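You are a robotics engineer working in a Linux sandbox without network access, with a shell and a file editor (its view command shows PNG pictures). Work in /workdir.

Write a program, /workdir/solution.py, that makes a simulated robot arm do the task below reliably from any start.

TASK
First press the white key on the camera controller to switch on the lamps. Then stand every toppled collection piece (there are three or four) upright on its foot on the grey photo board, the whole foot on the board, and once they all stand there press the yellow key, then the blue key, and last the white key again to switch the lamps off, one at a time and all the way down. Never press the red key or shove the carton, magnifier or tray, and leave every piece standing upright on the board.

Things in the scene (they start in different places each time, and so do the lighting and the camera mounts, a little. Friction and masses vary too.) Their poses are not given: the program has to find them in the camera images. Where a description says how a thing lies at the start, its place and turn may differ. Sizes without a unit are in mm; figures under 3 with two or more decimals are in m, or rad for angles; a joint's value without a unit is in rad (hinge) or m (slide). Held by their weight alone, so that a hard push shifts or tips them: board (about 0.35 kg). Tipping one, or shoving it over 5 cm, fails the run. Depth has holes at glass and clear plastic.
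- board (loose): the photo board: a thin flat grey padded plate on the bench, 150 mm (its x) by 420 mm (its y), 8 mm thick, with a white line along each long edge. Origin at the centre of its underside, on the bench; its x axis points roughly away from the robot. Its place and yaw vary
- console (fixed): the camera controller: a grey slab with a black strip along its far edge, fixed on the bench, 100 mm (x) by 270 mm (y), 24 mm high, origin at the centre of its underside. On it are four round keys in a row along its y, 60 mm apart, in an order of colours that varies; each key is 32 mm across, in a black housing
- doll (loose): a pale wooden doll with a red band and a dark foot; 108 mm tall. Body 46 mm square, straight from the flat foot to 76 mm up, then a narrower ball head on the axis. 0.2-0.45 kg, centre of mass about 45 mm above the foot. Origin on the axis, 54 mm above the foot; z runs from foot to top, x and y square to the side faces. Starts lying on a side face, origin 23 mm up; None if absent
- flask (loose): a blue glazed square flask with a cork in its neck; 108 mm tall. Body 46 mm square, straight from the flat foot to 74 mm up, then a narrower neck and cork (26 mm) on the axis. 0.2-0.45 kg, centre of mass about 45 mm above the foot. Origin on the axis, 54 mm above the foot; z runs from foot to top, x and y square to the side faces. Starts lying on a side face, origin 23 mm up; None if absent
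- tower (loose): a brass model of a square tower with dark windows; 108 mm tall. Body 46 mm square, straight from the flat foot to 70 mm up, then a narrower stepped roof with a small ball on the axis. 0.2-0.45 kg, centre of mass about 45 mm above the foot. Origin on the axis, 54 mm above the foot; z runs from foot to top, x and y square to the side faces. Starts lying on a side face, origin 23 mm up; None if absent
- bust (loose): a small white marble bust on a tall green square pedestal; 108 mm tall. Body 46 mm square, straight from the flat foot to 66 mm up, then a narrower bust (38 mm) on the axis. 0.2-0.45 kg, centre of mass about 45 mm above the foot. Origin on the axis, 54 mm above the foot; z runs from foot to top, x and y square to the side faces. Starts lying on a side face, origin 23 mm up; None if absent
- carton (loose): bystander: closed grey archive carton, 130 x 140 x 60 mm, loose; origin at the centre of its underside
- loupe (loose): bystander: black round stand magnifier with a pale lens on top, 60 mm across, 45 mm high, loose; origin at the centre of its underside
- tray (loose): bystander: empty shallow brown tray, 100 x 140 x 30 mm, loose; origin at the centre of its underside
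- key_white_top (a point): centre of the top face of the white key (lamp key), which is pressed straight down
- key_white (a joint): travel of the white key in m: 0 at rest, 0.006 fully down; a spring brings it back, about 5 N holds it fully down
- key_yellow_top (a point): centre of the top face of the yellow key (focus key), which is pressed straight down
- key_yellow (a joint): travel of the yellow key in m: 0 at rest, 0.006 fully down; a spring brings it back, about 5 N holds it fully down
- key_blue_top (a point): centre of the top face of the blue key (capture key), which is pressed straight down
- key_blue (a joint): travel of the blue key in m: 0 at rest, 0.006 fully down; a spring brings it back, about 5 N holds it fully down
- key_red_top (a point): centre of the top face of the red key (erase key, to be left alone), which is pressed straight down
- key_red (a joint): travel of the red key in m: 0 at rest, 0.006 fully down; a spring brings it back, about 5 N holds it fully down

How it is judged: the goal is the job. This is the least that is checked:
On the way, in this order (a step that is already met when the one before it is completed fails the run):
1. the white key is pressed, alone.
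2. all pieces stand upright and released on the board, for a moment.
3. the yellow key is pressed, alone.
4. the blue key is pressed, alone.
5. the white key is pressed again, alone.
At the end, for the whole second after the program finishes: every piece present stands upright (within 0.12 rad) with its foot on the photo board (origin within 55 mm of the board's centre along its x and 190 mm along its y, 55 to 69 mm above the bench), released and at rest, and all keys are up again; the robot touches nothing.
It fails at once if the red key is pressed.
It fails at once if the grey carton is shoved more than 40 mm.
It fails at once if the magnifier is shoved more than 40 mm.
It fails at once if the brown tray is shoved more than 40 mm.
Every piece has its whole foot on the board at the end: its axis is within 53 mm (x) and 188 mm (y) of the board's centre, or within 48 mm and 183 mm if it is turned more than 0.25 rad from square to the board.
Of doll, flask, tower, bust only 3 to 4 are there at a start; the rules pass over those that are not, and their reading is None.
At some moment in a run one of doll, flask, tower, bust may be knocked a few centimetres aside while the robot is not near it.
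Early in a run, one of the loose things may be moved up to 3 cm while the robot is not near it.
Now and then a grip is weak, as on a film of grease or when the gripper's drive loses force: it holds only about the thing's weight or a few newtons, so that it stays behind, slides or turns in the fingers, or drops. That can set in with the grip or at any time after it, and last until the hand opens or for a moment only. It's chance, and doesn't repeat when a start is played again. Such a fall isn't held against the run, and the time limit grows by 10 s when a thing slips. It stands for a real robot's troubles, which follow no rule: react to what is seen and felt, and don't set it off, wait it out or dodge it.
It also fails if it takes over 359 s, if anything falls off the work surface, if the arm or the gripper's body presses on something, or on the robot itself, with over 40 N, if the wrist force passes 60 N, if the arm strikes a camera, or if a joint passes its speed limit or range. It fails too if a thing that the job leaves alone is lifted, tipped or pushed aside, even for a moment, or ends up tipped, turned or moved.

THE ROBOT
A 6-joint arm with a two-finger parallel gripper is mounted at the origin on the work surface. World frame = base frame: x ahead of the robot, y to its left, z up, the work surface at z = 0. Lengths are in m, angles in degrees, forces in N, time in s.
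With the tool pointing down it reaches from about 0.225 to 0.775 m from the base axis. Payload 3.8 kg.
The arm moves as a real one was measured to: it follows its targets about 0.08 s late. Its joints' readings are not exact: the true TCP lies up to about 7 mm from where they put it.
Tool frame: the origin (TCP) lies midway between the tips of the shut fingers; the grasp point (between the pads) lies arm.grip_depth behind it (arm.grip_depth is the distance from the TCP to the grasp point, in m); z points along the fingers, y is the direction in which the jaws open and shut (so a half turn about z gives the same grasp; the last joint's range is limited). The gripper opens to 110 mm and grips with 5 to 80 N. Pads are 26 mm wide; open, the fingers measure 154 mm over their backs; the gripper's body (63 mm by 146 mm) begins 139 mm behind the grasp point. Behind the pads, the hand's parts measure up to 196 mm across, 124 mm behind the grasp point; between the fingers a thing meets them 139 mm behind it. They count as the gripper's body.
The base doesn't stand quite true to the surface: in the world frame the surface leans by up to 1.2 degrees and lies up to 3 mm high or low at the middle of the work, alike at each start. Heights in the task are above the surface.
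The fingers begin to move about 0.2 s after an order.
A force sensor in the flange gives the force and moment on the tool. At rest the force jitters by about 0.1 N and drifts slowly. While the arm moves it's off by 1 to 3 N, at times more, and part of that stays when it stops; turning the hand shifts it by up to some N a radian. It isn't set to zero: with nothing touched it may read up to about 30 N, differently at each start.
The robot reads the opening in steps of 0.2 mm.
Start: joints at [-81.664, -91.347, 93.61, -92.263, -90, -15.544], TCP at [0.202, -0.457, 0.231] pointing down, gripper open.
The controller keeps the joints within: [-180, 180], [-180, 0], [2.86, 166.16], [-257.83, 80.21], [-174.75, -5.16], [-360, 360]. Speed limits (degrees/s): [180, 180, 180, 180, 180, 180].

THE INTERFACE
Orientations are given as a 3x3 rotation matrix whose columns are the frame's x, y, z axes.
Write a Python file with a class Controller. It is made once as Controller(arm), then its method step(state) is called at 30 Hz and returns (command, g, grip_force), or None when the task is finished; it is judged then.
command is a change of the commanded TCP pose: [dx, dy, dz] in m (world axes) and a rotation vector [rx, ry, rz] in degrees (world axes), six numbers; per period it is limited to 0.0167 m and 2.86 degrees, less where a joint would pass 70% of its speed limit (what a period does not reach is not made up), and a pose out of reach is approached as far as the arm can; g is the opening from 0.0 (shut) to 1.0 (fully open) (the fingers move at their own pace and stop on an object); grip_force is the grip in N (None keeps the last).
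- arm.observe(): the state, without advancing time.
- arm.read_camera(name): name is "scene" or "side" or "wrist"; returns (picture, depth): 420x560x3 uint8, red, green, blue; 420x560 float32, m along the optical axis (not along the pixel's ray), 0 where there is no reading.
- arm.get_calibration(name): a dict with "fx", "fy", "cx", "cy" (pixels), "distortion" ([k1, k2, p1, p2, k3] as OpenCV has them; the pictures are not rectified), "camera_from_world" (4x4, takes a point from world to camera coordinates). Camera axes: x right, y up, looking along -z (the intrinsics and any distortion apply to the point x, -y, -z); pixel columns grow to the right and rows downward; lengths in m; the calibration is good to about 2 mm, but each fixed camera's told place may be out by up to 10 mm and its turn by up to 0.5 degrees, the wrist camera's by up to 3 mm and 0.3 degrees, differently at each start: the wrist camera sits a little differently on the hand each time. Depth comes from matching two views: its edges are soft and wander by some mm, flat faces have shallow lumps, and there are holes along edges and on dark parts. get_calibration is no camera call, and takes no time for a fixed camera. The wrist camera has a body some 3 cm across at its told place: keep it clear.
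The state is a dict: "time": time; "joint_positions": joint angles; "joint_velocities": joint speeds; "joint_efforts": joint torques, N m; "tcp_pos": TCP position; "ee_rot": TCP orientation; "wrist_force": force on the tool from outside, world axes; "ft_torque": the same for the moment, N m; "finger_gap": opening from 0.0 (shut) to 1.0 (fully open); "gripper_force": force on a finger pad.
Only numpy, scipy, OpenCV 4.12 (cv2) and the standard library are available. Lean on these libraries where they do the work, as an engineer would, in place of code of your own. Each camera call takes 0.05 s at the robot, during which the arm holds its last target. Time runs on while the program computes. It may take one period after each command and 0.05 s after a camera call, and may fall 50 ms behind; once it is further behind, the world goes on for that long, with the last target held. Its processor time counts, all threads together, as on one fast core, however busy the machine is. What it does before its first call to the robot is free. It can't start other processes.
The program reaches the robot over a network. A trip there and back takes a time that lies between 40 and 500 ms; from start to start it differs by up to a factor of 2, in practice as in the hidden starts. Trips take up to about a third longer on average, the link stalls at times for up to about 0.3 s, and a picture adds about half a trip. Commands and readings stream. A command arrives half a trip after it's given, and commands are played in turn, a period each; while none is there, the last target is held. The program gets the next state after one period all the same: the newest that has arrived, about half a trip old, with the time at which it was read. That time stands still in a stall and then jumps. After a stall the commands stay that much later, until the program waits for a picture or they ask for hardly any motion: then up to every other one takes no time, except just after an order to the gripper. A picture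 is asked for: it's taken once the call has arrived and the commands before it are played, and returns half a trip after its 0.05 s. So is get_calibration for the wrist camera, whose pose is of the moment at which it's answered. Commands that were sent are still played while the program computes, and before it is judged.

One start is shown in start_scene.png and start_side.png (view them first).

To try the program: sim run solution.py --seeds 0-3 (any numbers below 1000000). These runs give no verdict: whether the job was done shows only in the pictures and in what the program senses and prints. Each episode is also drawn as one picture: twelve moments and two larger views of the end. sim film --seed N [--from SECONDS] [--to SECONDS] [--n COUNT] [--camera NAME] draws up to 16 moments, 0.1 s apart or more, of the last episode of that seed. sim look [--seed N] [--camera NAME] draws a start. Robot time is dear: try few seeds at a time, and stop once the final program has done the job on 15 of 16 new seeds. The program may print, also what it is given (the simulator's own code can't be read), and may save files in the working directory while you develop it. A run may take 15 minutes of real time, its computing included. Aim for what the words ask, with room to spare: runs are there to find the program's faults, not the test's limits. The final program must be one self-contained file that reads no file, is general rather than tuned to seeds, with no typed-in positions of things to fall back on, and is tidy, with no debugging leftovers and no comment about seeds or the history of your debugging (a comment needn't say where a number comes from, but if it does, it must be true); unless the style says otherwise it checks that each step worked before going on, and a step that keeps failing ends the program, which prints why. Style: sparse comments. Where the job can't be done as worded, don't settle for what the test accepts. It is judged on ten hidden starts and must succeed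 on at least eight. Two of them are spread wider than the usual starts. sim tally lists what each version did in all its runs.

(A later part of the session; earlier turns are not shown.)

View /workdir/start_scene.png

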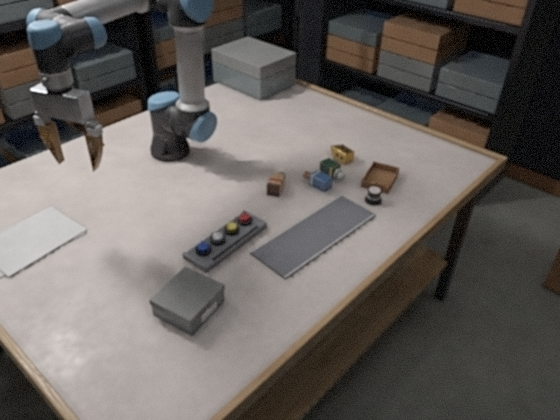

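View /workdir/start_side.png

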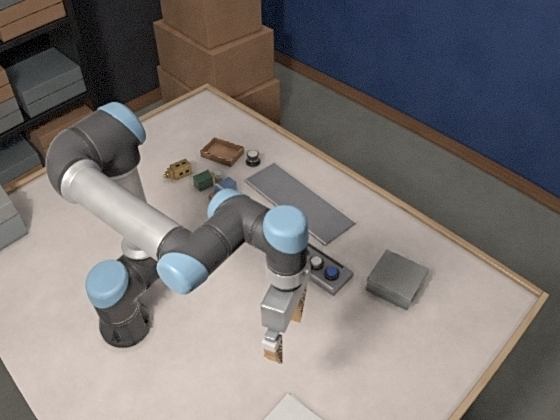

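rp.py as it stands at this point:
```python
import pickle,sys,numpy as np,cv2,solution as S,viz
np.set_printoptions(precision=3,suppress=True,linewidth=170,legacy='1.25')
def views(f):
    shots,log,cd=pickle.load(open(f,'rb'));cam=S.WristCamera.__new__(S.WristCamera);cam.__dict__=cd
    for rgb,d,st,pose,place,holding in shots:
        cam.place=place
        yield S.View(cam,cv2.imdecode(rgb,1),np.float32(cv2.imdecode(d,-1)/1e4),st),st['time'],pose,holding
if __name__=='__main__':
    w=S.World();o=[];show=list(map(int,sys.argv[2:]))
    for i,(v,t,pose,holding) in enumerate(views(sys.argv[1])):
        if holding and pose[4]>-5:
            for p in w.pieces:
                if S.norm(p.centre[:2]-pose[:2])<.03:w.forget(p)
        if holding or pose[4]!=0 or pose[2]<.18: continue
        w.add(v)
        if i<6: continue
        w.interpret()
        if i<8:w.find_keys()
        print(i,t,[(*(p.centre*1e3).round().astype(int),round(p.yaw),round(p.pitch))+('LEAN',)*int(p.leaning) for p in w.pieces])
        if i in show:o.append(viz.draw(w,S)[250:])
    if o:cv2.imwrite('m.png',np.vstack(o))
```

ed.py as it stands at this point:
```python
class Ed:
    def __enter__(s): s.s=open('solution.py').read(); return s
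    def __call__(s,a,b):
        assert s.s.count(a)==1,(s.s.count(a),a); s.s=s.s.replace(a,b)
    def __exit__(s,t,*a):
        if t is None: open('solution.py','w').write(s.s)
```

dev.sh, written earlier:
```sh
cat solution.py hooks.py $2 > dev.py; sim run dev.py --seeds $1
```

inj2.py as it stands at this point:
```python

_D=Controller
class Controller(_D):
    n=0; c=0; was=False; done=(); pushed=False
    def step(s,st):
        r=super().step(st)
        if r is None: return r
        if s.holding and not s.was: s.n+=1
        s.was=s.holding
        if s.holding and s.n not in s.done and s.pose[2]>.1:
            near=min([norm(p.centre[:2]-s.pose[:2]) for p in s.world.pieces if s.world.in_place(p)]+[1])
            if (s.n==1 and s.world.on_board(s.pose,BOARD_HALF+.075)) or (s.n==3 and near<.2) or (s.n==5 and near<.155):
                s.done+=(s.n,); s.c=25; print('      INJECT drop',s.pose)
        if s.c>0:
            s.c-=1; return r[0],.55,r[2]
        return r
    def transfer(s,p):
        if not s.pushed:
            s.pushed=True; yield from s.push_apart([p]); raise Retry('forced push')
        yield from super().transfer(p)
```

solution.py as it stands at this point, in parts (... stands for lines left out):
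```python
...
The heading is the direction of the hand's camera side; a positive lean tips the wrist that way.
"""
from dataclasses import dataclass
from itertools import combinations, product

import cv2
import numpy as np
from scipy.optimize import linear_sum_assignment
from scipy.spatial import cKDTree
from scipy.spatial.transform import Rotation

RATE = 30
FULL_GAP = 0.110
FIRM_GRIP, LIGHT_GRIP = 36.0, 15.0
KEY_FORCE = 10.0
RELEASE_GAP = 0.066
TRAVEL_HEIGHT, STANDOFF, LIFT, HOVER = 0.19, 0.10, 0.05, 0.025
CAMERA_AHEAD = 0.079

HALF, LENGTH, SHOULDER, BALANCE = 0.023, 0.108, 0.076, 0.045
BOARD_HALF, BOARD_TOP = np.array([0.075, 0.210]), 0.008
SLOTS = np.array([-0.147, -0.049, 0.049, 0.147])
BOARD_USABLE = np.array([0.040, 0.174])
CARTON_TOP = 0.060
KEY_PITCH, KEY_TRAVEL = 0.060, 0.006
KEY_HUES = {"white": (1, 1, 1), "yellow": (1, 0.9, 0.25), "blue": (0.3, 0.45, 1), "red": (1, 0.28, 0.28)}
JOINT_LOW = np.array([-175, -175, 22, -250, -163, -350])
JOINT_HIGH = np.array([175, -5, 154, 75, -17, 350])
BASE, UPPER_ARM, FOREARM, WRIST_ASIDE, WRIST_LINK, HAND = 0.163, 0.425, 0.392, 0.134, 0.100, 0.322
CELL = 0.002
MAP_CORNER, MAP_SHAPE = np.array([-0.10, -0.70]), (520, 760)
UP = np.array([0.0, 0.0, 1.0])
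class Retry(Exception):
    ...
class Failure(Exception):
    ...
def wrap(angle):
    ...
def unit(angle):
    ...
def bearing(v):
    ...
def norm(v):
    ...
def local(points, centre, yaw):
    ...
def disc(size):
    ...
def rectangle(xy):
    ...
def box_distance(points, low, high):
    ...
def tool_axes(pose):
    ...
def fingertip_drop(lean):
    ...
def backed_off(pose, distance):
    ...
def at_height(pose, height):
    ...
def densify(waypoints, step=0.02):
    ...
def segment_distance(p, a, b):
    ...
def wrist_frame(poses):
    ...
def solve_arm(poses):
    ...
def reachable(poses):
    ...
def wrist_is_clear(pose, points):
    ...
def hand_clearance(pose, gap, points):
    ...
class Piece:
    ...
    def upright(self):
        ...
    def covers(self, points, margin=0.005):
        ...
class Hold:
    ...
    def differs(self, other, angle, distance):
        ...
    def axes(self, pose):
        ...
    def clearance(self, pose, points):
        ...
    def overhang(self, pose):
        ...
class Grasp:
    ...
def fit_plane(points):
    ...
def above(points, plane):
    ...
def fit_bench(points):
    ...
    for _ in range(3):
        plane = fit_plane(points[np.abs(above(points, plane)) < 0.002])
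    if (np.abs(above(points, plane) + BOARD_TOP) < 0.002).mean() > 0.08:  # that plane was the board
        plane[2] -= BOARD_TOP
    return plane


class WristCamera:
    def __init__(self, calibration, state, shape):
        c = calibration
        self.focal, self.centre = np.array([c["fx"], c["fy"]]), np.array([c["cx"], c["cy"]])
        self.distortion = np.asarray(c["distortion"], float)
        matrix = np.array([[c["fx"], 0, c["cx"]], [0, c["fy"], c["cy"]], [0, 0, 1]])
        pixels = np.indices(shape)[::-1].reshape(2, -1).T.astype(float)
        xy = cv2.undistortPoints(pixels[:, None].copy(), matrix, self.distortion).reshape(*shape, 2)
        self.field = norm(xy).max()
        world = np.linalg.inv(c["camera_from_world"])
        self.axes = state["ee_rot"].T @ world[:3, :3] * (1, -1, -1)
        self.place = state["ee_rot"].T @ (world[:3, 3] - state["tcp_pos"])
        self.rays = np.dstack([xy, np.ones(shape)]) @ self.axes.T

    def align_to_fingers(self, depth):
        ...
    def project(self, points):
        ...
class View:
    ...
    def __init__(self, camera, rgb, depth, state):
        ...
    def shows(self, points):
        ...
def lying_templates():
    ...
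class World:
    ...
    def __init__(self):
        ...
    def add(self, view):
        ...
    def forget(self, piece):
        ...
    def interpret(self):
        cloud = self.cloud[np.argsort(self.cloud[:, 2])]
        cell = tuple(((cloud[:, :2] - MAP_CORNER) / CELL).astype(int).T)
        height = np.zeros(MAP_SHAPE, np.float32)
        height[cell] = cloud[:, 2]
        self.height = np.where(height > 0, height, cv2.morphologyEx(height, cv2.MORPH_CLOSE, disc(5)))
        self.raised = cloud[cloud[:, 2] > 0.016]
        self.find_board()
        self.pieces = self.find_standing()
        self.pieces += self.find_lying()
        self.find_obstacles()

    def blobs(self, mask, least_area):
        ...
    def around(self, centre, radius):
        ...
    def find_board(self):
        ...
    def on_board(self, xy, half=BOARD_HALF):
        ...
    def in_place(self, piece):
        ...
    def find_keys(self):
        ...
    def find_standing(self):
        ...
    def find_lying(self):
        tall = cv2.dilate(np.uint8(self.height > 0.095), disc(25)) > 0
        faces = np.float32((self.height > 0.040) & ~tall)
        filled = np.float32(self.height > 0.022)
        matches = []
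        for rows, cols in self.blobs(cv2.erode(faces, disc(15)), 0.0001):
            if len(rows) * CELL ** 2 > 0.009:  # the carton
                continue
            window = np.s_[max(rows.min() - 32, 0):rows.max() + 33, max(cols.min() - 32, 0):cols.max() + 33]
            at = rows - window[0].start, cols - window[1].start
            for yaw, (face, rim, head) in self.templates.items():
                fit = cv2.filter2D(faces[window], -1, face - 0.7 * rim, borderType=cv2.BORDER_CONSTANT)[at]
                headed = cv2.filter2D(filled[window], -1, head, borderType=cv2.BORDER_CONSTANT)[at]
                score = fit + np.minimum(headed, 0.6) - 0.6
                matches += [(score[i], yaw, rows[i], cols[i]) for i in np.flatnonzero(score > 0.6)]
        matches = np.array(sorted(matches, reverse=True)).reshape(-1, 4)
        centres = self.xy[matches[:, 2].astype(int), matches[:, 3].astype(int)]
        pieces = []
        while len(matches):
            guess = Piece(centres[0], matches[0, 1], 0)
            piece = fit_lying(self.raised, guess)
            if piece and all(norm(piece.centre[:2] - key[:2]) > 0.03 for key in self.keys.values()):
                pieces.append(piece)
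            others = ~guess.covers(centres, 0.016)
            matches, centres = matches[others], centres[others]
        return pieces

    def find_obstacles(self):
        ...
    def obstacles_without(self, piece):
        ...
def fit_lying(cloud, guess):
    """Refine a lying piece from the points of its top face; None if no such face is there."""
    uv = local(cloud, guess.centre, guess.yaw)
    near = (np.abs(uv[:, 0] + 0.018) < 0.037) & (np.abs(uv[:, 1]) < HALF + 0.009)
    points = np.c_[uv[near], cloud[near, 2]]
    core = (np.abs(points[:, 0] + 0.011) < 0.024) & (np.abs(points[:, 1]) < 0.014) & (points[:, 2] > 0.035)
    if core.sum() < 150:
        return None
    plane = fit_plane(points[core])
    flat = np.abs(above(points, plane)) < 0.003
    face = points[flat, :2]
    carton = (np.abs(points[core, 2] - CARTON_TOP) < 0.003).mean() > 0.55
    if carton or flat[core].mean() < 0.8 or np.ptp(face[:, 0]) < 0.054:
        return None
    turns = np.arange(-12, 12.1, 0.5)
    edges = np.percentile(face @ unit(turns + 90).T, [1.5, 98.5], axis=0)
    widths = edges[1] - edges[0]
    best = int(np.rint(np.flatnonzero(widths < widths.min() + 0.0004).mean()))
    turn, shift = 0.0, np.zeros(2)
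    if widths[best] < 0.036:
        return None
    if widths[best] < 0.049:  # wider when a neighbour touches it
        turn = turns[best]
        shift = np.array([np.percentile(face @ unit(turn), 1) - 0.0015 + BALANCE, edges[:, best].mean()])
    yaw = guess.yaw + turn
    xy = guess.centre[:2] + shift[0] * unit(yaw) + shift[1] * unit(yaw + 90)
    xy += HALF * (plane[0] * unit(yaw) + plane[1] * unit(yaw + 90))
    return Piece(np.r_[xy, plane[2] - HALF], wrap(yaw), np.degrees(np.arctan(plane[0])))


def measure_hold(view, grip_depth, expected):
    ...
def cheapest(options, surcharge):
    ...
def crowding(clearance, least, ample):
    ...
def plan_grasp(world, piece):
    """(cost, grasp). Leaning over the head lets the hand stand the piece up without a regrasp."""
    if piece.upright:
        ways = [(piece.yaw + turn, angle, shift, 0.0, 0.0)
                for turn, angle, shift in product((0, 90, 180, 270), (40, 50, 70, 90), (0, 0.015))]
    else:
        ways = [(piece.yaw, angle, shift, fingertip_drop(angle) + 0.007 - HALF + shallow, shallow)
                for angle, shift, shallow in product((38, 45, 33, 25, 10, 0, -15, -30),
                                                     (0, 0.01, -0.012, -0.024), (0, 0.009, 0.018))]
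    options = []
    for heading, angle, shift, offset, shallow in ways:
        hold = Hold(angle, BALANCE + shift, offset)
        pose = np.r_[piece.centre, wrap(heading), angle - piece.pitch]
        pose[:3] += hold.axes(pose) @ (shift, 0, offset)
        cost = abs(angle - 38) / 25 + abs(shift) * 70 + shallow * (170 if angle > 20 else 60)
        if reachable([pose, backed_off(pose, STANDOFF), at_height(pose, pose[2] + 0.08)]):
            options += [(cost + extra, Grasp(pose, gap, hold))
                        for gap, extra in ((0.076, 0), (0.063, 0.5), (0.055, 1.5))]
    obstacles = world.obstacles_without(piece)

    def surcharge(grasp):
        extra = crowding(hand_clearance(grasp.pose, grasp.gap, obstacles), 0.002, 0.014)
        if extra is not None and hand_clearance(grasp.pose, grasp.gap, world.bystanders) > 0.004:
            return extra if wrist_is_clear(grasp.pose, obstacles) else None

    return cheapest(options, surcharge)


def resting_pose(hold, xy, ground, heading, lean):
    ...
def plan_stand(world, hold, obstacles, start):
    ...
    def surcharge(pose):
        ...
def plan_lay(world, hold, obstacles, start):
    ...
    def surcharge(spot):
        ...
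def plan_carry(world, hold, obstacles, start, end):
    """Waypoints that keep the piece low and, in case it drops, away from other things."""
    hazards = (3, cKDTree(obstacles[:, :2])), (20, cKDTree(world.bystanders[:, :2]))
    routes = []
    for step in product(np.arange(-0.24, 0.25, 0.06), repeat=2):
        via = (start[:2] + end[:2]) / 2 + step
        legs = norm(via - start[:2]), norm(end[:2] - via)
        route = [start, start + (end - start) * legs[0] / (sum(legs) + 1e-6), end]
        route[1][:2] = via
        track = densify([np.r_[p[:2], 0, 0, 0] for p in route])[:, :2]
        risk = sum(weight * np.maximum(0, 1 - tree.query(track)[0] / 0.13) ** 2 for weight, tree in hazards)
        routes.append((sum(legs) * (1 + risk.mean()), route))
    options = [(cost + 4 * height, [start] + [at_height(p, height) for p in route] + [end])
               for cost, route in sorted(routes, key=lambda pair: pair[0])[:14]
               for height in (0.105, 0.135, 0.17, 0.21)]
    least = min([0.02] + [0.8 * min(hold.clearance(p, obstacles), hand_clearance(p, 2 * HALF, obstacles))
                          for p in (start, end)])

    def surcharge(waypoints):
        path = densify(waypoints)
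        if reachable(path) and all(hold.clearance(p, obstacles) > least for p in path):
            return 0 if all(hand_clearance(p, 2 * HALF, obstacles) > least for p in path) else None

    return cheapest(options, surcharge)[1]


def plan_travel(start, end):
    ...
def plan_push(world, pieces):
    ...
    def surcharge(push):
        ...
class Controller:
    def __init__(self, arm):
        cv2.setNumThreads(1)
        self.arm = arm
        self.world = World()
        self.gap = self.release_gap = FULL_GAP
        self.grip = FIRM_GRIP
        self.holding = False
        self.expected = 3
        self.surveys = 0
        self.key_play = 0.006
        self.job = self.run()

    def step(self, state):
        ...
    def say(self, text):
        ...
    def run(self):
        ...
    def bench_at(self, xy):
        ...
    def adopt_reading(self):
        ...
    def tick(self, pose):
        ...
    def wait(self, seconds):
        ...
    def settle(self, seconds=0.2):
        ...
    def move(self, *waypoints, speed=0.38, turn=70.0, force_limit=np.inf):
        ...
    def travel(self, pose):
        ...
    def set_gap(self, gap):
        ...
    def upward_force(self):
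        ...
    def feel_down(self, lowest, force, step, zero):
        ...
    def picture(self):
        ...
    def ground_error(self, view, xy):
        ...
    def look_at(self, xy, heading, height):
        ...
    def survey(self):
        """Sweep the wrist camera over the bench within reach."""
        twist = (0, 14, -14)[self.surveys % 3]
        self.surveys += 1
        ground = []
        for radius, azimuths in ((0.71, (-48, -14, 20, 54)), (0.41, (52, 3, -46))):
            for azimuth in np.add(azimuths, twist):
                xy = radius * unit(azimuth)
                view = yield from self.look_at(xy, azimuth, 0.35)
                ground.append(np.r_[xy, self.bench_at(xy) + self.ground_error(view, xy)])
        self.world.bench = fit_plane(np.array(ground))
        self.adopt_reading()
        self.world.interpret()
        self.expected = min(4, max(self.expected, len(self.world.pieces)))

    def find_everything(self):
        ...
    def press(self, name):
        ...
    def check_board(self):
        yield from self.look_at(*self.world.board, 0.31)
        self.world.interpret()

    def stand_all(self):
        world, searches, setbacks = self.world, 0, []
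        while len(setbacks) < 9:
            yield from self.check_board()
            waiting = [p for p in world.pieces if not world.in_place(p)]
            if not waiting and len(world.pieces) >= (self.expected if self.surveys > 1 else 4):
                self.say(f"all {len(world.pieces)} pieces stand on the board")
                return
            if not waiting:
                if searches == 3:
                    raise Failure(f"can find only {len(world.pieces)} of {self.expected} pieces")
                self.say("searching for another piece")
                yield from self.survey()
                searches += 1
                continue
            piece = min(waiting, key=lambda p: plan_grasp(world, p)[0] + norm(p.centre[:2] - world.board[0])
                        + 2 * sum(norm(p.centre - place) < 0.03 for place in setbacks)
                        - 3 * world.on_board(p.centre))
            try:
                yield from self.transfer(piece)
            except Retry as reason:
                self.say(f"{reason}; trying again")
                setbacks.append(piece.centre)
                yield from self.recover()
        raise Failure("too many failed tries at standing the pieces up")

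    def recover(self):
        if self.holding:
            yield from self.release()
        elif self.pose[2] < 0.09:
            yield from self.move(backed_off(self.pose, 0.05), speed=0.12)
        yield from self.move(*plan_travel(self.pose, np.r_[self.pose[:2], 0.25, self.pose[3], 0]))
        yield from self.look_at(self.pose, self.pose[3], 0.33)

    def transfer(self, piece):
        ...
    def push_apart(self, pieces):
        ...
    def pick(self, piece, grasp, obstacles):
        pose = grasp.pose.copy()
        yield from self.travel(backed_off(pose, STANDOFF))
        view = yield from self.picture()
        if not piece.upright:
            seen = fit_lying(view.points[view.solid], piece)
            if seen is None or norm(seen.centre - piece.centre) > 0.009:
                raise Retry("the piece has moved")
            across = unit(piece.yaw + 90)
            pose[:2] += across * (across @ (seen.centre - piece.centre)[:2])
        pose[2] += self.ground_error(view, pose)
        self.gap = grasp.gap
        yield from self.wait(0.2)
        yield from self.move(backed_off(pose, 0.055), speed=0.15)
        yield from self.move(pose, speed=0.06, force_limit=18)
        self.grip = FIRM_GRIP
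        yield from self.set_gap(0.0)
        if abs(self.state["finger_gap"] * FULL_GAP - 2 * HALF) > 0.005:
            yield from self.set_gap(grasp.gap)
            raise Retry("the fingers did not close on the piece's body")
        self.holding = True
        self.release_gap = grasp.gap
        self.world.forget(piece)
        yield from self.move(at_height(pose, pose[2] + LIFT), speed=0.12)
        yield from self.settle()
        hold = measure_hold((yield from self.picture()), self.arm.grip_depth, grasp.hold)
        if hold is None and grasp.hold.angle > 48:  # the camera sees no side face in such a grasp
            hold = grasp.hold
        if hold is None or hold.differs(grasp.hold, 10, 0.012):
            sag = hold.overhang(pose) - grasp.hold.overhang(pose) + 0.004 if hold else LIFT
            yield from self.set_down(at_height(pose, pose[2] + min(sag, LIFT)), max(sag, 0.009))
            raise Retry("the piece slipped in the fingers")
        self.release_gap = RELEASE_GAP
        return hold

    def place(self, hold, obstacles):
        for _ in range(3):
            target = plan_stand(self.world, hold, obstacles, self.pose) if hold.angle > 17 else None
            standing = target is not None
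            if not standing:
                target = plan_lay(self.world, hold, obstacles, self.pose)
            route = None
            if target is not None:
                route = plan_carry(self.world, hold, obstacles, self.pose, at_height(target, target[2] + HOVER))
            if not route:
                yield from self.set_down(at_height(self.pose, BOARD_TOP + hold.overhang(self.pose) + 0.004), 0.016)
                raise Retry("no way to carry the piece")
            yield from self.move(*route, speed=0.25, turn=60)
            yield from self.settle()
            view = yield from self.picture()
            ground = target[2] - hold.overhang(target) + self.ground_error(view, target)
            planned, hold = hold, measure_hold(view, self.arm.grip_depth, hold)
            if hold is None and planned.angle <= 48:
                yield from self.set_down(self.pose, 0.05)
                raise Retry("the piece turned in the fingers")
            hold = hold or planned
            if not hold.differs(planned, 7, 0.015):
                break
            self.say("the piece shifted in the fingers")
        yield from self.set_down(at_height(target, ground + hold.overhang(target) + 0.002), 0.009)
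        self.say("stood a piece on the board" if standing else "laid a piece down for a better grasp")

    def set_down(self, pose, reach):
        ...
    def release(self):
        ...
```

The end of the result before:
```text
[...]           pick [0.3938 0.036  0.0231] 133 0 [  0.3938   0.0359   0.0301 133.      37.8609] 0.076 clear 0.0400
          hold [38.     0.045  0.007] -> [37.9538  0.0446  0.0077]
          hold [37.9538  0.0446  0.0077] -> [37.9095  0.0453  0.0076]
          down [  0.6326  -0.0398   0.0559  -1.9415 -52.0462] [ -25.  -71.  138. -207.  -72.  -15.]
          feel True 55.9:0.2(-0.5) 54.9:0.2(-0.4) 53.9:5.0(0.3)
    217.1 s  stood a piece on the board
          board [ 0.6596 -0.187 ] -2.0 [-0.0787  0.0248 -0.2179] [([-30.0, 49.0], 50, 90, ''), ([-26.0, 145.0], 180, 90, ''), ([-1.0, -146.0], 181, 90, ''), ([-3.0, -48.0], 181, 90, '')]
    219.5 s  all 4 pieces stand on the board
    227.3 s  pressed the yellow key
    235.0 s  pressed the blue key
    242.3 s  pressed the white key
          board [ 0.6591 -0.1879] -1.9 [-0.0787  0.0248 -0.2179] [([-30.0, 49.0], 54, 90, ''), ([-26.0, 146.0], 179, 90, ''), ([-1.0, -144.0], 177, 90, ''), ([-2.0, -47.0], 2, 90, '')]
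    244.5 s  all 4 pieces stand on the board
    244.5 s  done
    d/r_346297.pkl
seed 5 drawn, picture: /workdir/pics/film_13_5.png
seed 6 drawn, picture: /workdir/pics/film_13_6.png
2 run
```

```bash
cd /workdir; python3 rp.py d/r_346297.pkl; python3 rp.py d/r_149239.pkl | tail -3; python3 - <<'E'
import pickle
sh,log,_=pickle.load(open('d/r_149239.pkl','rb'));print(log[-1][1],log[-1][0]['joint_positions'])
E
```

```text
6 13.8917 [(433, 211, 23, -158, 0), (450, 453, 23, -118, 0), (600, 324, 23, 138, 1), (453, 19, 23, 161, -1)]
7 16.1333 [(433, 211, 23, -158, 0), (450, 453, 23, -118, 0), (600, 324, 23, 138, 1), (453, 19, 23, 161, -1)]
8 29.4917 [(450, 453, 23, -118, 0), (600, 324, 23, 138, 1), (432, 208, 23, -158, 0), (455, 18, 23, 162, -1)]
9 40.95 [(395, 37, 23, 164, 1), (450, 453, 23, -118, 0), (433, 208, 23, -160, 0)]
10 44.425 [(395, 37, 23, 164, 1), (450, 453, 23, -118, 0), (432, 207, 23, -155, 0)]
11 48.075 [(452, 450, 23, -117, 0), (395, 37, 23, 164, 1), (615, 377, 23, 111, 1), (432, 207, 23, -155, 0)]
14 62.6417 [(395, 37, 23, 164, 1), (604, -10, 31, -57, 0), (615, 377, 23, 111, 1), (431, 208, 23, -159, 1)]
15 63.775 [(395, 37, 23, 164, 1), (605, -11, 31, -57, 1), (615, 377, 23, 111, 1), (432, 207, 23, -157, -1)]
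16 66.4333 [(606, -8, 31, -56, 0), (395, 37, 23, 164, 1), (615, 377, 23, 111, 1), (436, 209, 23, -159, 0)]
20 82.9417 [(654, -330, 53, 90, 90), (395, 37, 23, 164, 1), (615, 377, 23, 111, 1), (432, 208, 23, -159, -1)]
21 87.0333 [(654, -330, 53, 90, 90), (615, 377, 23, 111, 1), (432, 208, 23, -156, 0)]
22 88.8917 [(654, -330, 53, 90, 90), (395, 36, 23, 165, 0), (432, 207, 23, -159, 0), (616, 374, 23, 105, 1)]
23 92.4 [(655, -330, 53, 89, 90), (395, 36, 23, 165, 0), (433, 206, 23, -156, 0), (616, 374, 23, 105, 1)]
24 96.3583 [(655, -330, 53, 89, 90), (435, 211, 23, -158, 0), (613, 374, 23, 111, 0), (397, 38, 23, 164, 0)]
26 106.5333 [(655, -330, 53, 89, 90), (396, 39, 23, 164, -1), (442, 196, 23, -153, 0), (612, 376, 23, 112, 0)]
27 109.8333 [(654, -330, 53, 87, 90), (396, 39, 23, 164, -1), (612, 376, 23, 112, 0), (437, 194, 23, -154, 0)]
28 113.225 [(654, -330, 53, 87, 90), (441, 198, 23, -154, 0), (614, 376, 23, 110, 1), (396, 39, 23, 164, -1)]
32 132.2083 [(654, -330, 53, 88, 90), (656, -233, 53, 177, 90), (437, 193, 23, -154, 0), (396, 39, 23, 164, -1)]
33 135.9417 [(654, -330, 53, 88, 90), (656, -233, 53, 177, 90), (441, 196, 23, -153, 0), (397, 39, 23, 161, 0)]
37 151.675 [(632, -137, 53, 51, 90), (654, -233, 53, 86, 90), (654, -330, 53, 88, 90), (398, 38, 23, 156, 0)]
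38 152.8917 [(631, -137, 53, 50, 90), (654, -330, 53, 87, 90), (656, -235, 53, 176, 90), (398, 38, 23, 156, 0)]
39 156.525 [(631, -137, 53, 51, 90), (654, -330, 53, 87, 90), (656, -235, 53, 176, 90)]
40 158.175 [(630, -137, 53, 49, 90), (654, -330, 53, 87, 90), (656, -235, 53, 176, 90), (395, 36, 23, 164, -1)]
41 161.5167 [(632, -137, 53, 136, 90), (655, -331, 53, 88, 90), (655, -234, 53, 176, 90), (395, 36, 23, 164, -1)]
42 165.3167 [(631, -137, 53, 48, 90), (655, -331, 53, 88, 90), (655, -234, 53, 176, 90)]
46 182.675 [(631, -137, 53, 50, 90), (653, -332, 53, 84, 90), (656, -234, 53, 176, 90)]
47 184.3667 [(630, -139, 53, 48, 90), (653, -334, 53, 178, 90), (653, -237, 53, 1, 90)]
48 186.4417 [(632, -137, 53, 141, 90), (655, -331, 53, 178, 90), (657, -234, 53, 178, 90), (397, 37, 23, 133, -1)]
49 188.5833 [(632, -137, 53, 141, 90), (655, -331, 53, 178, 90), (657, -234, 53, 178, 90), (396, 41, 23, 131, 1)]
50 190.6583 [(632, -137, 53, 141, 90), (655, -331, 53, 178, 90), (657, -234, 53, 178, 90), (396, 41, 23, 131, 1)]
51 192.5333 [(632, -137, 53, 141, 90), (655, -331, 53, 178, 90), (657, -234, 53, 178, 90)]
52 194.4917 [(633, -134, 53, 56, 90), (655, -331, 53, 178, 90), (657, -234, 53, 178, 90), (396, 38, 23, 133, 0)]
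53 196.2833 [(633, -134, 53, 56, 90), (655, -331, 53, 178, 90), (657, -234, 53, 178, 90), (393, 35, 23, 133, 0)]
54 198.375 [(631, -137, 53, 47, 90), (654, -332, 53, 177, 90), (656, -234, 53, 179, 90), (393, 35, 23, 133, 0)]
55 201.6917 [(631, -136, 53, 46, 90), (654, -332, 53, 177, 90), (656, -234, 53, 179, 90), (394, 36, 23, 133, 0)]
59 219.5 [(632, -137, 53, 48, 90), (638, -41, 53, 178, 90), (654, -333, 53, 87, 90), (655, -235, 53, 179, 90)]
60 244.475 [(631, -138, 53, 52, 90), (638, -41, 53, 177, 90), (654, -331, 53, 177, 90), (656, -235, 53, 0, 90)]
16 59.1333 [(652, 49, 31, 24, 1), (601, 181, 23, 101, 0), (455, 138, 23, -107, 0), (579, 363, 23, 141, 1)]
20 78.075 [(705, -127, 53, 177, 90), (601, 179, 23, 102, 1), (455, 138, 23, -107, 0), (579, 363, 24, 140, 1)]
21 81.3333 [(705, -127, 53, 177, 90), (600, 182, 23, 101, 0), (455, 140, 23, -106, 0), (579, 363, 24, 140, 1)]
[  0.83689501  -0.20295443   0.19734325  29.47601049 -22.5668421 ] [ -29.31366671  -48.70187095   52.74603625 -106.20506119  -70.83958506
  -56.72900966]
```

```bash
cd /workdir; cat > t3.py <<'E'
from rp import *
import inspect
src=inspect.getsource(S.fit_lying).replace("        return None","        print('rej',sys._getframe().f_lineno,guess,{k:v for k,v in locals().items() if k in('plane',)},locals().get('widths',np.zeros(1)).min());return None")
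S.sys=sys;exec(src,S.__dict__)
w=S.World();o=[]
for i,(v,t,pose,holding) in enumerate(views('d/r_346297.pkl')):
    if holding or pose[4]!=0 or pose[2]<.18: continue
    w.add(v)
    if i in(9,21,39,42,46,51):
        print(i);w.interpret();c=((np.array([.6,.34] if i==9 else [.395,.037])-S.MAP_CORNER)/S.CELL*3).astype(int)
        o.append(np.vstack([viz.draw(w,S,3)[c[0]-200:c[0]+200,c[1]-280:c[1]+280],v.rgb[...,::-1]]))
cv2.imwrite('m.png',np.vstack([np.hstack(o[:3]),np.hstack(o[3:6] if len(o)>5 else o[2:5])]))
E
python3 t3.py
```

View /workdir/m.png

```text
9
21
rej 14 Piece(centre=array([0.417, 0.031]), yaw=162.0, pitch=0, leaning=False) {'plane': array([0.018, 0.006, 0.046])} 0.0
39
rej 14 Piece(centre=array([0.415, 0.031]), yaw=162.0, pitch=0, leaning=False) {'plane': array([0.007, 0.008, 0.046])} 0.0
42
rej 14 Piece(centre=array([0.415, 0.031]), yaw=162.0, pitch=0, leaning=False) {'plane': array([0.004, 0.002, 0.046])} 0.0
46
rej 14 Piece(centre=array([0.415, 0.031]), yaw=162.0, pitch=0, leaning=False) {'plane': array([0.004, 0.002, 0.046])} 0.0
51
```

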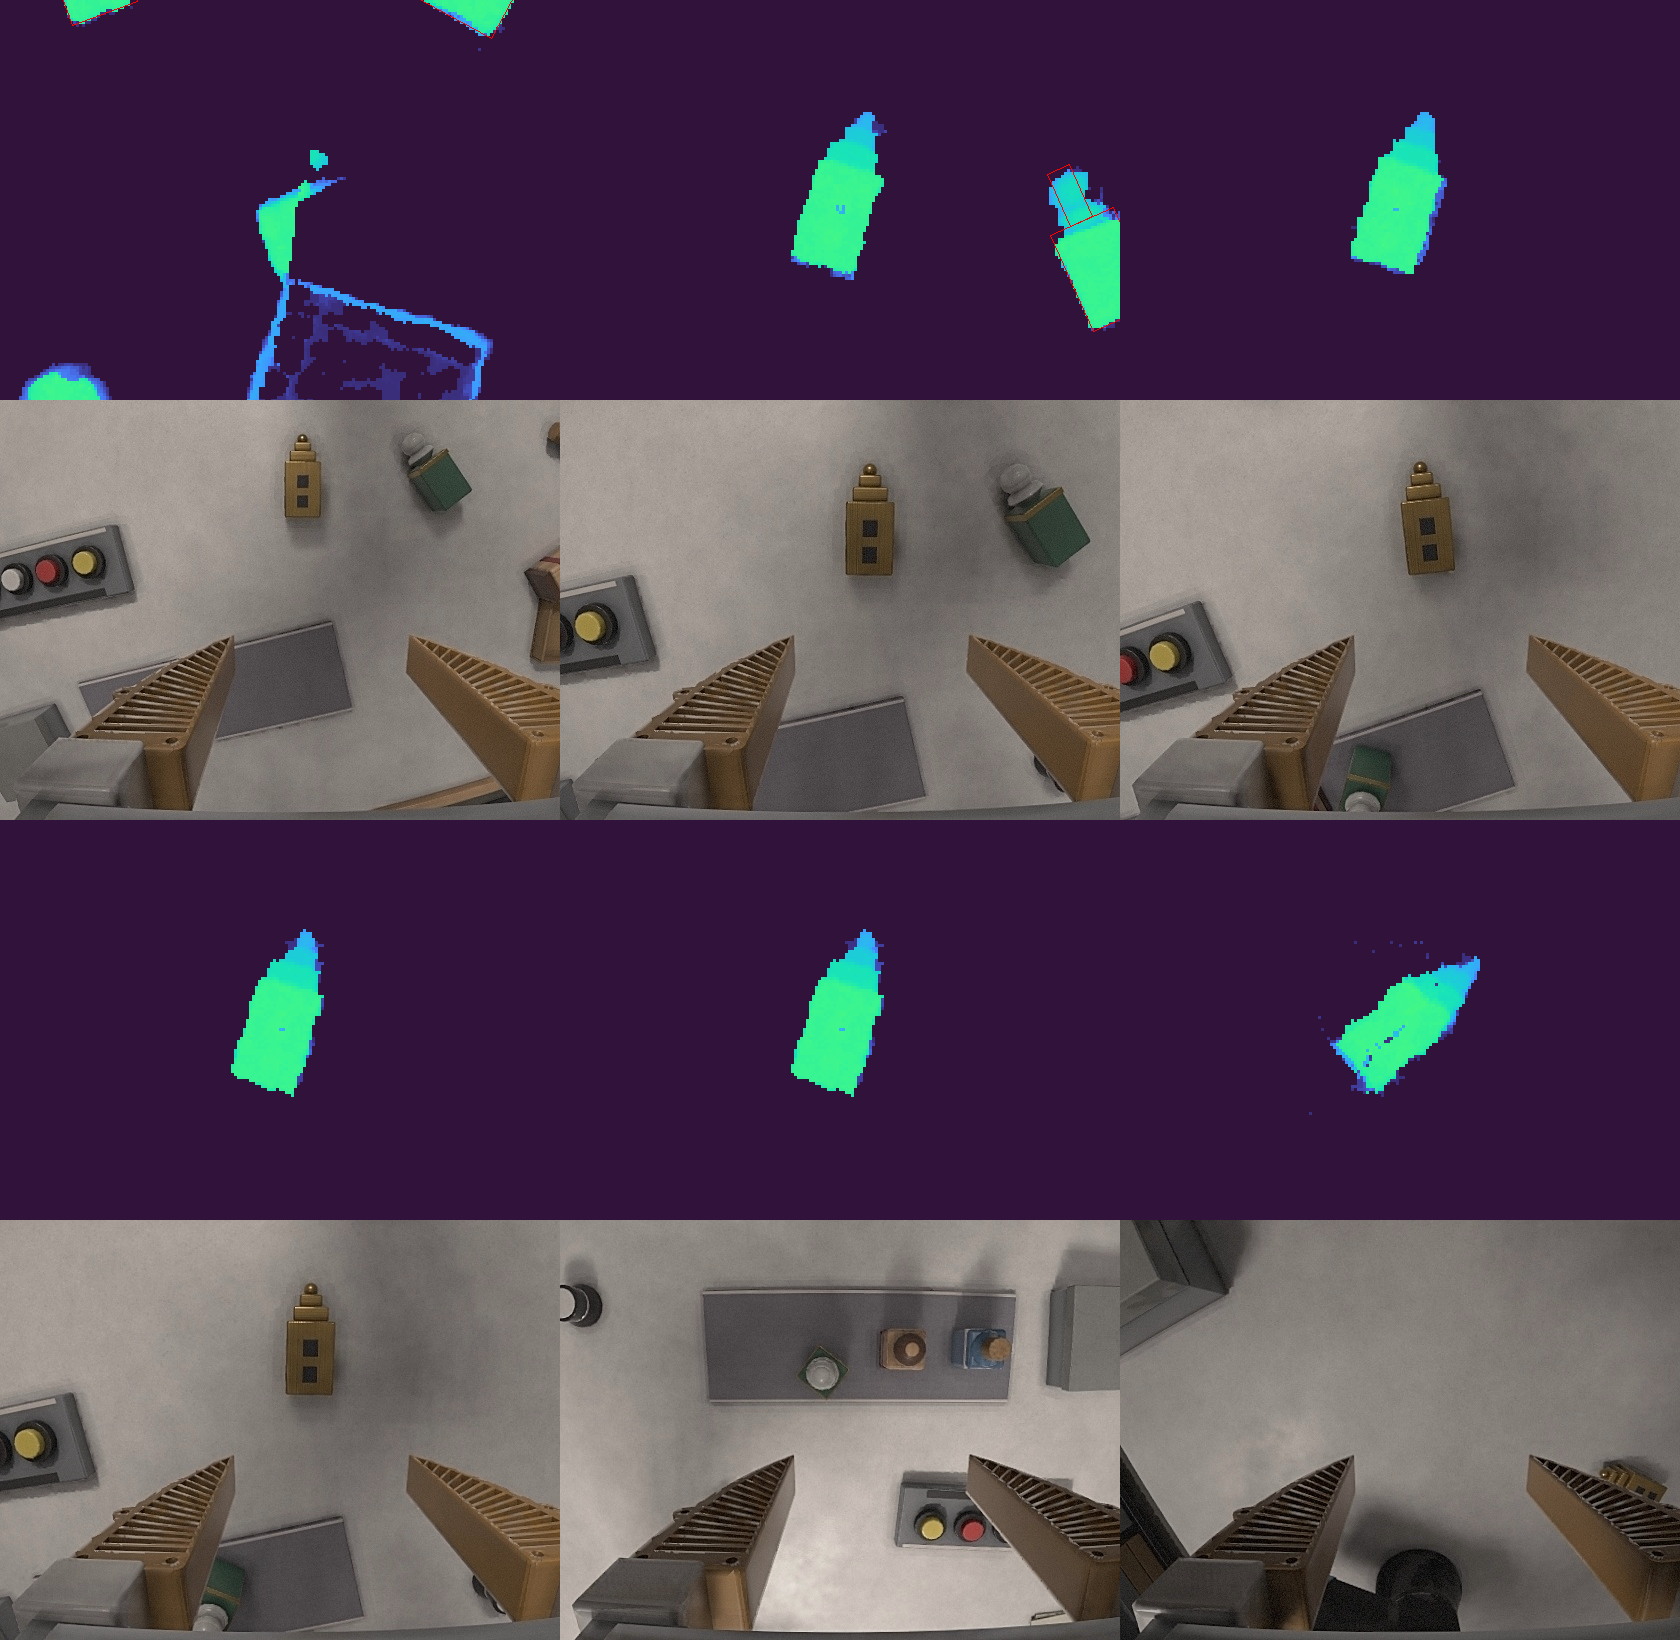

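```bash
cd /workdir; python3 - <<'E'
from ed import Ed
with Ed() as rep:
    rep("from scipy.optimize","from scipy.ndimage import binary_fill_holes\nfrom scipy.optimize")
    rep("""        self.height = np.where(height > 0, height, cv2.morphologyEx(height, cv2.MORPH_CLOSE, disc(5)))
""","""        closed = cv2.morphologyEx(height, cv2.MORPH_CLOSE, disc(5))
        self.height = np.where(closed > height + 0.004, closed, height)
""")
    rep("np.float32((self.height > 0.040) & ~tall)","np.float32(binary_fill_holes(self.height > 0.040) & ~tall)")
    rep("self.blobs(cv2.erode(faces, disc(15)), 0.0001)","self.blobs(cv2.blur(faces, (17, 17)) > 0.85, 0.0001)")
    rep("CELL ** 2 > 0.009:","CELL ** 2 > 0.010:")
    rep('''class WristCamera:
''','''def pixel_rays(calibration, shape):
    c = calibration
    matrix = np.array([[c["fx"], 0, c["cx"]], [0, c["fy"], c["cy"]], [0, 0, 1]])
    pixels = np.dstack(np.indices(shape, float)[::-1]).reshape(-1, 1, 2)
    xy = cv2.undistortPoints(pixels, matrix, np.asarray(c["distortion"], float)).reshape(*shape, 2)
    return np.dstack([xy, np.ones(shape)])


class Lookout:
    """Tells from the scene camera whether a standing piece has moved since it was noted."""

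    def __init__(self, arm):
        self.arm, self.patches = arm, []

    def read(self):
        return cv2.medianBlur(self.arm.read_camera("scene")[1], 3)

    def note(self, world):
        self.depth = self.read()
        calibration = self.arm.get_calibration("scene")
        mount = np.linalg.inv(calibration["camera_from_world"])
        points = pixel_rays(calibration, self.depth.shape) * (1, -1, -1) * self.depth[..., None]
        points = points @ mount[:3, :3].T + mount[:3, 3]
        tall = np.abs(above(points, world.bench) - 0.09) < 0.045
        self.patches = [tall & (norm(points[..., :2] - p.centre[:2]) < 0.055) for p in world.pieces if world.in_place(p)]

    def alarmed(self):
        if not self.patches:
            return False
        depth = self.read()
        gone = depth > self.depth + 0.035
        return any(gone[patch].sum() > 8 + 0.25 * (depth[patch] > 0).sum() for patch in self.patches)


class WristCamera:
''')
    rep('''        matrix = np.array([[c["fx"], 0, c["cx"]], [0, c["fy"], c["cy"]], [0, 0, 1]])
        pixels = np.indices(shape)[::-1].reshape(2, -1).T.astype(float)
        xy = cv2.undistortPoints(pixels[:, None].copy(), matrix, self.distortion).reshape(*shape, 2)
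        self.field = norm(xy).max()
''','''        rays = pixel_rays(c, shape)
        self.field = norm(rays[..., :2]).max()
''')
    rep("np.dstack([xy, np.ones(shape)]) @ self.axes.T","rays @ self.axes.T")
    rep("        self.world = World()\n","        self.world = World()\n        self.lookout = Lookout(arm)\n")
    rep("""0.31)
        self.world.interpret()
""","""0.31)
        self.world.interpret()
        self.lookout.note(self.world)
""")
    rep("""        pose = grasp.pose.copy()
        yield from self.travel(backed_off(pose, STANDOFF))
""","""        pose = grasp.pose.copy()
        self.gap = WIDE_GAP
        yield from self.travel(backed_off(pose, STANDOFF))
        if self.lookout.alarmed():
            raise Retry("a piece on the board has moved")
""")
    rep("((0.076, 0), (0.063","((WIDE_GAP, 0), (0.063")
    rep("RELEASE_GAP = 0.066\n","")
    rep("FULL_GAP = 0.110","FULL_GAP, WIDE_GAP, RELEASE_GAP = 0.110, 0.076, 0.066")
    rep("""        if hold is None or hold.differs(grasp.hold, 10, 0.012):
""","""        slipped = hold is None or hold.differs(grasp.hold, 10, 0.012)
        if slipped or self.lookout.alarmed():
""")
    rep("""Retry("the piece slipped in the fingers")""","""Retry("the piece slipped in the fingers" if slipped else "a piece on the board has moved")""")
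    rep("""        if reachable([pose, backed_off(pose, STANDOFF), at_height(pose, pose[2] + 0.08)]):
""","""        tips = pose[:3] + np.array([(0, side * WIDE_GAP / 2, 0.019) for side in (-1, 1)]) @ tool_axes(pose).T
        ground = BOARD_TOP * world.on_board(tips, BOARD_HALF + 0.018).any()
        if pose[2] - fingertip_drop(pose[4]) < ground + 0.0045:
            continue
        if reachable([pose, backed_off(pose, STANDOFF), at_height(pose, pose[2] + 0.08)]):
""")
    rep("""        legs = norm(via""","""        if norm(via) > max(norm(start[:2]), norm(end[:2])) + 0.01:
            continue
        legs = norm(via""")
    rep("""    def recover(self):
""","""    def recover(self):
        scene = self.state["tcp_pos"]
""")
    rep("""        yield from self.move(*plan_travel(self.pose, np.r_[self.pose[:2], 0.25, self.pose[3], 0]))
        yield from self.look_at(self.pose, self.pose[3], 0.33)
""","""        yield from self.look_at(scene, bearing(scene), 0.33)
""")
    rep("""        self.say("stood a piece on the board" if standing else "laid a piece down for a better grasp")
""","""        if not standing:
            raise Retry("laid the piece down for a better grasp")
        self.say("stood a piece on the board")
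""")
    rep("while len(setbacks) < 9:","for _ in range(18):")
E
sed -i 's/scene = self.state\["tcp_pos"\]/spot = self.state["tcp_pos"]/; s/look_at(scene, bearing(scene)/look_at(spot, bearing(spot)/' solution.py
cat >> hooks.py <<'E'
def _al(self):
    if not self.patches: return False
    depth=self.read(); gone=depth>self.depth+.035
    print('      watch',[(int(gone[p].sum()),int((depth[p]>0).sum())) for p in self.patches])
    return any(gone[p].sum() > 8 + 0.25 * (depth[p] > 0).sum() for p in self.patches)
Lookout.alarmed=_al
E
python3 rp.py d/r_346297.pkl | awk -F'),' '{printf NF" "}'; sed -i 's/pushed=False/pushed=True/; s/s.c=25/s.c=14/' inj2.py; sh dev.sh 5 inj2.py | grep -v "feel True"; sh dev.sh 7 inj2.py | grep -v "feel True"
```

```text
4 4 4 3 3 4 4 4 4 4 4 4 4 4 4 4 4 4 4 4 4 4 4 4 4 3 3 4 4 4 4 4 4 4 4 4 4 seed 5: ran (214.42 s, 11.88 s of it while the program computed)
  peaks (forces smoothed over 0.04 s; joint_speed as a share of its limit): {'wrist_N': 14.65, 'joint_speed': 0.53}
  printed:
     16.5 s  found the keys, the board and 4 pieces
     26.3 s  pressed the white key
          board [ 0.7064 -0.0773] -3.6 [-0.0764  0.0244 -0.221 ] [([-142.0, 285.0], 108, 0, ''), ([-266.0, 196.0], -96, 1, ''), ([-198.0, 55.0], -5, 1, ''), ([-154.0, 432.0], 145, 1, '')]
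          pick [ 0.5126 -0.0089  0.023 ] -6 1 [ 0.5125 -0.0089  0.03   -5.5    37.1778] 0.076 clear 0.0203
          hold [38.     0.045  0.007] -> [37.5696  0.0481  0.0071]
          INJECT drop [ 0.5687  0.0184  0.105  -5.2722 24.838 ]
     40.0 s  the piece slipped out of the fingers; trying again
          board [ 0.7065 -0.077 ] -4.4 [-0.0764  0.0244 -0.221 ] [([-145.0, 282.0], 108, 0, ''), ([-267.0, 194.0], -101, 0, ''), ([-69.0, 118.0], 20, 1, ''), ([-161.0, 429.0], 145, 2, '')]
          pick [0.6475 0.0485 0.0311] 18 1 [ 0.6474  0.0484  0.0378 18.     24.0195] 0.076 clear 0.0400
          hold [25.      0.045   0.0067] -> [25.0148  0.047   0.0069]
          hold [25.0148  0.047   0.0069] -> [24.8179  0.0471  0.0067]
          down [  0.704   -0.1324   0.058   86.3915 -64.9852] [ -41.  -33.   48.  -52.  -44. -151.]
     63.3 s  stood a piece on the board
          board [ 0.7069 -0.0763] -3.8 [-0.0764  0.0244 -0.221 ] [([3.0, -49.0], 178, 90, ''), ([-123.0, 248.0], 107, 0, ''), ([-265.0, 196.0], -103, 0, ''), ([-157.0, 429.0], 147, 1, '')]
          pick [0.5996 0.1823 0.023 ] 101 -0 [  0.5996   0.1823   0.03   101.      38.0384] 0.076 clear 0.0400
          watch [(0, 296)]
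          hold [38.     0.045  0.007] -> [39.4597  0.0469  0.0071]
          watch [(0, 297)]
          INJECT drop [ 0.6614  0.0631  0.21   68.4202 10.4425]
     80.6 s  the piece slipped out of the fingers; trying again
          board [ 0.7073 -0.0769] -4.2 [-0.0764  0.0244 -0.221 ] [([2.0, -50.0], 5, 90, ''), ([4.0, 116.0], 47, 0, ''), ([-161.0, 429.0], 147, 0, ''), ([-268.0, 198.0], -101, 0, '')]
          pick [0.7189 0.0394 0.031 ] 43 -0 [ 0.7189  0.0394  0.036  43.     10.1646] 0.076 clear 0.0400
          watch [(4, 345)]
          hold [10.     0.045  0.005] -> [11.3211  0.0451  0.0051]
          watch [(2, 326)]
          hold [11.3211  0.0451  0.0051] -> [11.2068  0.0455  0.0051]
          down [ 0.7188  0.0397  0.0379 73.     11.3211] [  -3.  -53.   70. -104. -101.  -75.]
    102.2 s  laid the piece down for a better grasp; trying again
          board [ 0.7064 -0.0774] -3.8 [-0.0764  0.0244 -0.221 ] [([3.0, -49.0], 180, 90, ''), ([4.0, 116.0], 78, 0, ''), ([-265.0, 198.0], -102, 0, ''), ([-157.0, 430.0], 146, 0, '')]
          pick [0.7181 0.0392 0.031 ] 74 -0 [ 0.7181  0.0393  0.038  74.     38.1566] 0.076 clear 0.0400
          watch [(0, 321)]
          hold [38.     0.045  0.007] -> [39.7237  0.0469  0.0071]
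          watch [(2, 318)]
          INJECT drop [ 0.7156  0.0281  0.2079 70.607  34.3166]
    118.3 s  the piece slipped out of the fingers; trying again
          board [ 0.7073 -0.077 ] -3.7 [-0.0764  0.0244 -0.221 ] [([2.0, -49.0], 177, 90, ''), ([10.0, 85.0], 56, 0, ''), ([-156.0, 430.0], 145, 1, ''), ([-265.0, 198.0], -101, 0, '')]
          pick [0.7215 0.008  0.0311] 55 0 [ 0.7215  0.008   0.0378 55.     24.9938] 0.076 clear 0.0400
          watch [(1, 331)]
          hold [25.      0.045   0.0067] -> [25.9728  0.0442  0.0069]
          watch [(0, 325)]
          hold [25.9728  0.0442  0.0069] -> [25.7379  0.045   0.0066]
          down [  0.6916  -0.2275   0.056   41.1432 -64.0272] [ -54.  -55.  100. -125.  -26. -101.]
    141.4 s  stood a piece on the board
          board [ 0.7066 -0.0768] -3.9 [-0.0764  0.0244 -0.221 ] [([1.0, -145.0], 46, 90, ''), ([2.0, -50.0], 84, 90, ''), ([-157.0, 430.0], 145, 1, ''), ([-266.0, 196.0], -101, 0, '')]
          pick [0.4552 0.1397 0.023 ] -104 -0 [   0.4552    0.1397    0.03   -103.5      38.2092] 0.076 clear 0.0400
          watch [(1, 317), (14, 337)]
          hold [38.     0.045  0.007] -> [37.1457  0.0423  0.0071]
          watch [(0, 313), (9, 337)]
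          hold [37.1457  0.0423  0.0071] -> [37.6439  0.0452  0.007 ]
          down [  0.7034  -0.0267   0.0561  -4.1149 -52.8543] [ -18.  -64.  127. -205.  -79.   -9.]
    163.2 s  stood a piece on the board
          board [ 0.7065 -0.0766] -3.9 [-0.0764  0.0244 -0.221 ] [([0.0, -145.0], 48, 90, ''), ([2.0, -50.0], 181, 90, ''), ([-1.0, 50.0], 180, 90, ''), ([-157.0, 429.0], 145, 1, '')]
          pick [0.5781 0.3652 0.0233] 142 -0 [  0.5781   0.3652   0.0302 142.      38.046 ] 0.076 clear 0.0400
          watch [(0, 252), (0, 318), (2, 375)]
          hold [38.     0.045  0.007] -> [38.3916  0.0464  0.0073]
          watch [(0, 257), (3, 309), (1, 371)]
          hold [38.3916  0.0464  0.0073] -> [38.643   0.0464  0.0072]
          down [  0.7092   0.0718   0.0574  -3.8568 -51.6084] [  -6.  -64.  124. -201.  -89.   -1.]
    186.6 s  stood a piece on the board
          board [ 0.7067 -0.077 ] -3.9 [-0.0764  0.0244 -0.221 ] [([1.0, -145.0], 50, 90, ''), ([2.0, -50.0], 180, 90, ''), ([-1.0, 50.0], 182, 90, ''), ([-2.0, 146.0], 179, 90, '')]
    189.0 s  all 4 pieces stand on the board
    196.6 s  pressed the yellow key
    203.3 s  pressed the blue key
    210.2 s  pressed the white key
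          board [ 0.7066 -0.0773] -4.0 [-0.0764  0.0244 -0.221 ] [([0.0, -144.0], 47, 90, ''), ([2.0, -49.0], 180, 90, ''), ([-1.0, 51.0], 180, 90, ''), ([-2.0, 147.0], 179, 90, '')]
    212.4 s  all 4 pieces stand on the board
    212.4 s  done
    d/r_149239.pkl
seed 5 drawn, picture: /workdir/pics/film_14_5.png
1 run
seed 7: ran (220.83 s, 8.08 s of it while the program computed)
  peaks (forces smoothed over 0.04 s; joint_speed as a share of its limit): {'wrist_N': 15.05, 'joint_speed': 0.53}
  printed:
     17.7 s  found the keys, the board and 3 pieces
     27.8 s  pressed the white key
          board [0.721  0.0266] -4.6 [-0.0788  0.0231 -0.221 ] [([-326.0, 102.0], 24, 1, ''), ([-157.0, 85.0], 144, 1, ''), ([-230.0, 257.0], 58, 0, '')]
          pick [0.5707 0.123  0.0232] 142 1 [  0.5708   0.1229   0.0302 142.      36.7073] 0.076 clear 0.0400
          hold [38.     0.045  0.007] -> [37.2794  0.0484  0.0075]
          INJECT drop [  0.5796   0.1162   0.104  136.4691  33.3342]
     42.8 s  the piece slipped out of the fingers; trying again
          board [0.7206 0.0263] -4.9 [-0.0788  0.0231 -0.221 ] [([-131.0, 75.0], 106, 1, ''), ([-325.0, 101.0], 21, 0, ''), ([-277.0, 230.0], 61, 0, '')]
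          pick [0.4651 0.2816 0.0232] 58 0 [ 0.4651  0.2816  0.0302 57.5    37.688 ] 0.076 clear 0.0400
          hold [38.     0.045  0.007] -> [39.0798  0.0436  0.0071]
          hold [39.0798  0.0436  0.0071] -> [38.7085  0.0451  0.007 ]
          down [  0.7015  -0.1187   0.0566  -5.0517 -50.9202] [ -29.  -65.  125. -199.  -72.  -16.]
     67.2 s  stood a piece on the board
          board [0.7219 0.0267] -4.8 [-0.0788  0.0231 -0.221 ] [([0.0, -144.0], 92, 90, ''), ([-132.0, 76.0], 106, 1, ''), ([-327.0, 102.0], 25, 0, '')]
          pick [0.4064 0.1595 0.0231] 20 -0 [ 0.4064  0.1595  0.0301 20.     38.2039] 0.076 clear 0.0400
          watch [(3, 309)]
          hold [38.     0.045  0.007] -> [38.6536  0.0431  0.007 ]
          watch [(0, 324)]
          INJECT drop [  0.5746   0.0236   0.105    4.5294 -17.7407]
     82.8 s  the piece slipped out of the fingers; trying again
          board [0.7204 0.0269] -5.0 [-0.0788  0.0231 -0.221 ] [([2.0, -144.0], 91, 90, ''), ([-46.0, -22.0], 5, 0, ''), ([-131.0, 75.0], 105, 1, '')]
          pick [0.6741 0.0088 0.0311] -1 -0 [ 0.6741  0.0088  0.036  -1.     10.0009] 0.076 clear 0.0308
          watch [(3, 340)]
          hold [10.     0.045  0.005] -> [10.2817  0.0469  0.0046]
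          watch [(1, 320)]
          hold [10.2817  0.0469  0.0046] -> [10.3742  0.0471  0.0046]
          down [ 0.7042  0.0103  0.0387 89.     10.2817] [  -5.  -57.   78. -112. -100.  -94.]
    106.5 s  laid the piece down for a better grasp; trying again
          board [0.7209 0.027 ] -5.0 [-0.0788  0.0231 -0.221 ] [([1.0, -145.0], 181, 90, ''), ([-15.0, -19.0], 93, 0, ''), ([-132.0, 75.0], 106, 1, '')]
          pick [0.7027 0.0081 0.0312] 88 0 [ 0.7027  0.0081  0.0381 88.     37.8543] 0.076 clear 0.0333
          watch [(0, 332)]
          hold [38.     0.045  0.007] -> [38.7885  0.0431  0.0071]
          watch [(1, 336)]
          INJECT drop [ 0.704   0.0073  0.1012 85.6324 35.5843]
    122.6 s  the piece slipped out of the fingers; trying again
          board [0.7206 0.0269] -4.9 [-0.0788  0.0231 -0.221 ] [([1.0, -145.0], 87, 90, ''), ([-131.0, 75.0], 105, 0, ''), ([-12.0, -12.0], 82, 1, '')]
          pick [0.7066 0.0159 0.0312] 78 0 [ 0.7066  0.0159  0.0382 78.     37.9272] 0.076 clear 0.0296
          watch [(0, 309)]
          hold [38.     0.045  0.007] -> [39.0147  0.0433  0.0069]
          watch [(0, 326)]
          hold [39.0147  0.0433  0.0069] -> [38.9817  0.0446  0.0067]
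          down [  0.7094  -0.0214   0.0559  -4.8645 -50.9853] [ -17.  -65.  125. -201.  -81.   -8.]
    146.8 s  stood a piece on the board
          board [0.7208 0.0265] -4.5 [-0.0788  0.0231 -0.221 ] [([0.0, -143.0], 181, 90, ''), ([-1.0, -47.0], 92, 90, ''), ([-130.0, 77.0], 104, 1, '')]
          pick [0.5963 0.1129 0.0232] 101 1 [  0.5945   0.1225   0.0304 101.      36.8549] 0.076 clear 0.0400
          watch [(4, 352), (14, 326)]
          hold [38.     0.055  0.007] -> [38.011   0.0536  0.0074]
          watch [(1, 349), (2, 290)]
          hold [38.011   0.0536  0.0074] -> [37.8305  0.0593  0.0073]
          down [  0.7178   0.0767   0.0708  -4.7901 -51.989 ] [  -4.  -64.  122. -200.  -90.    0.]
    171.2 s  stood a piece on the board
          board [0.7208 0.0257] -4.8 [-0.0788  0.0231 -0.221 ] [([0.0, -143.0], 94, 90, ''), ([-1.0, -46.0], 181, 90, ''), ([-0.0, 49.0], 181, 90, '')]
    173.7 s  searching for another piece
          board [0.7206 0.0271] -4.9 [-0.0788  0.0231 -0.221 ] [([1.0, -146.0], 183, 90, ''), ([0.0, -48.0], 179, 90, ''), ([-1.0, 49.0], 177, 90, '')]
    191.9 s  all 3 pieces stand on the board
    200.7 s  pressed the yellow key
    208.6 s  pressed the blue key
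    216.6 s  pressed the white key
          board [0.7208 0.0275] -4.6 [-0.0788  0.0231 -0.221 ] [([1.0, -146.0], 181, 90, ''), ([0.0, -48.0], 182, 90, ''), ([-0.0, 48.0], 178, 90, '')]
    218.7 s  all 3 pieces stand on the board
    218.7 s  done
    d/r_189373.pkl
seed 7 drawn, picture: /workdir/pics/film_15_7.png
1 run
```

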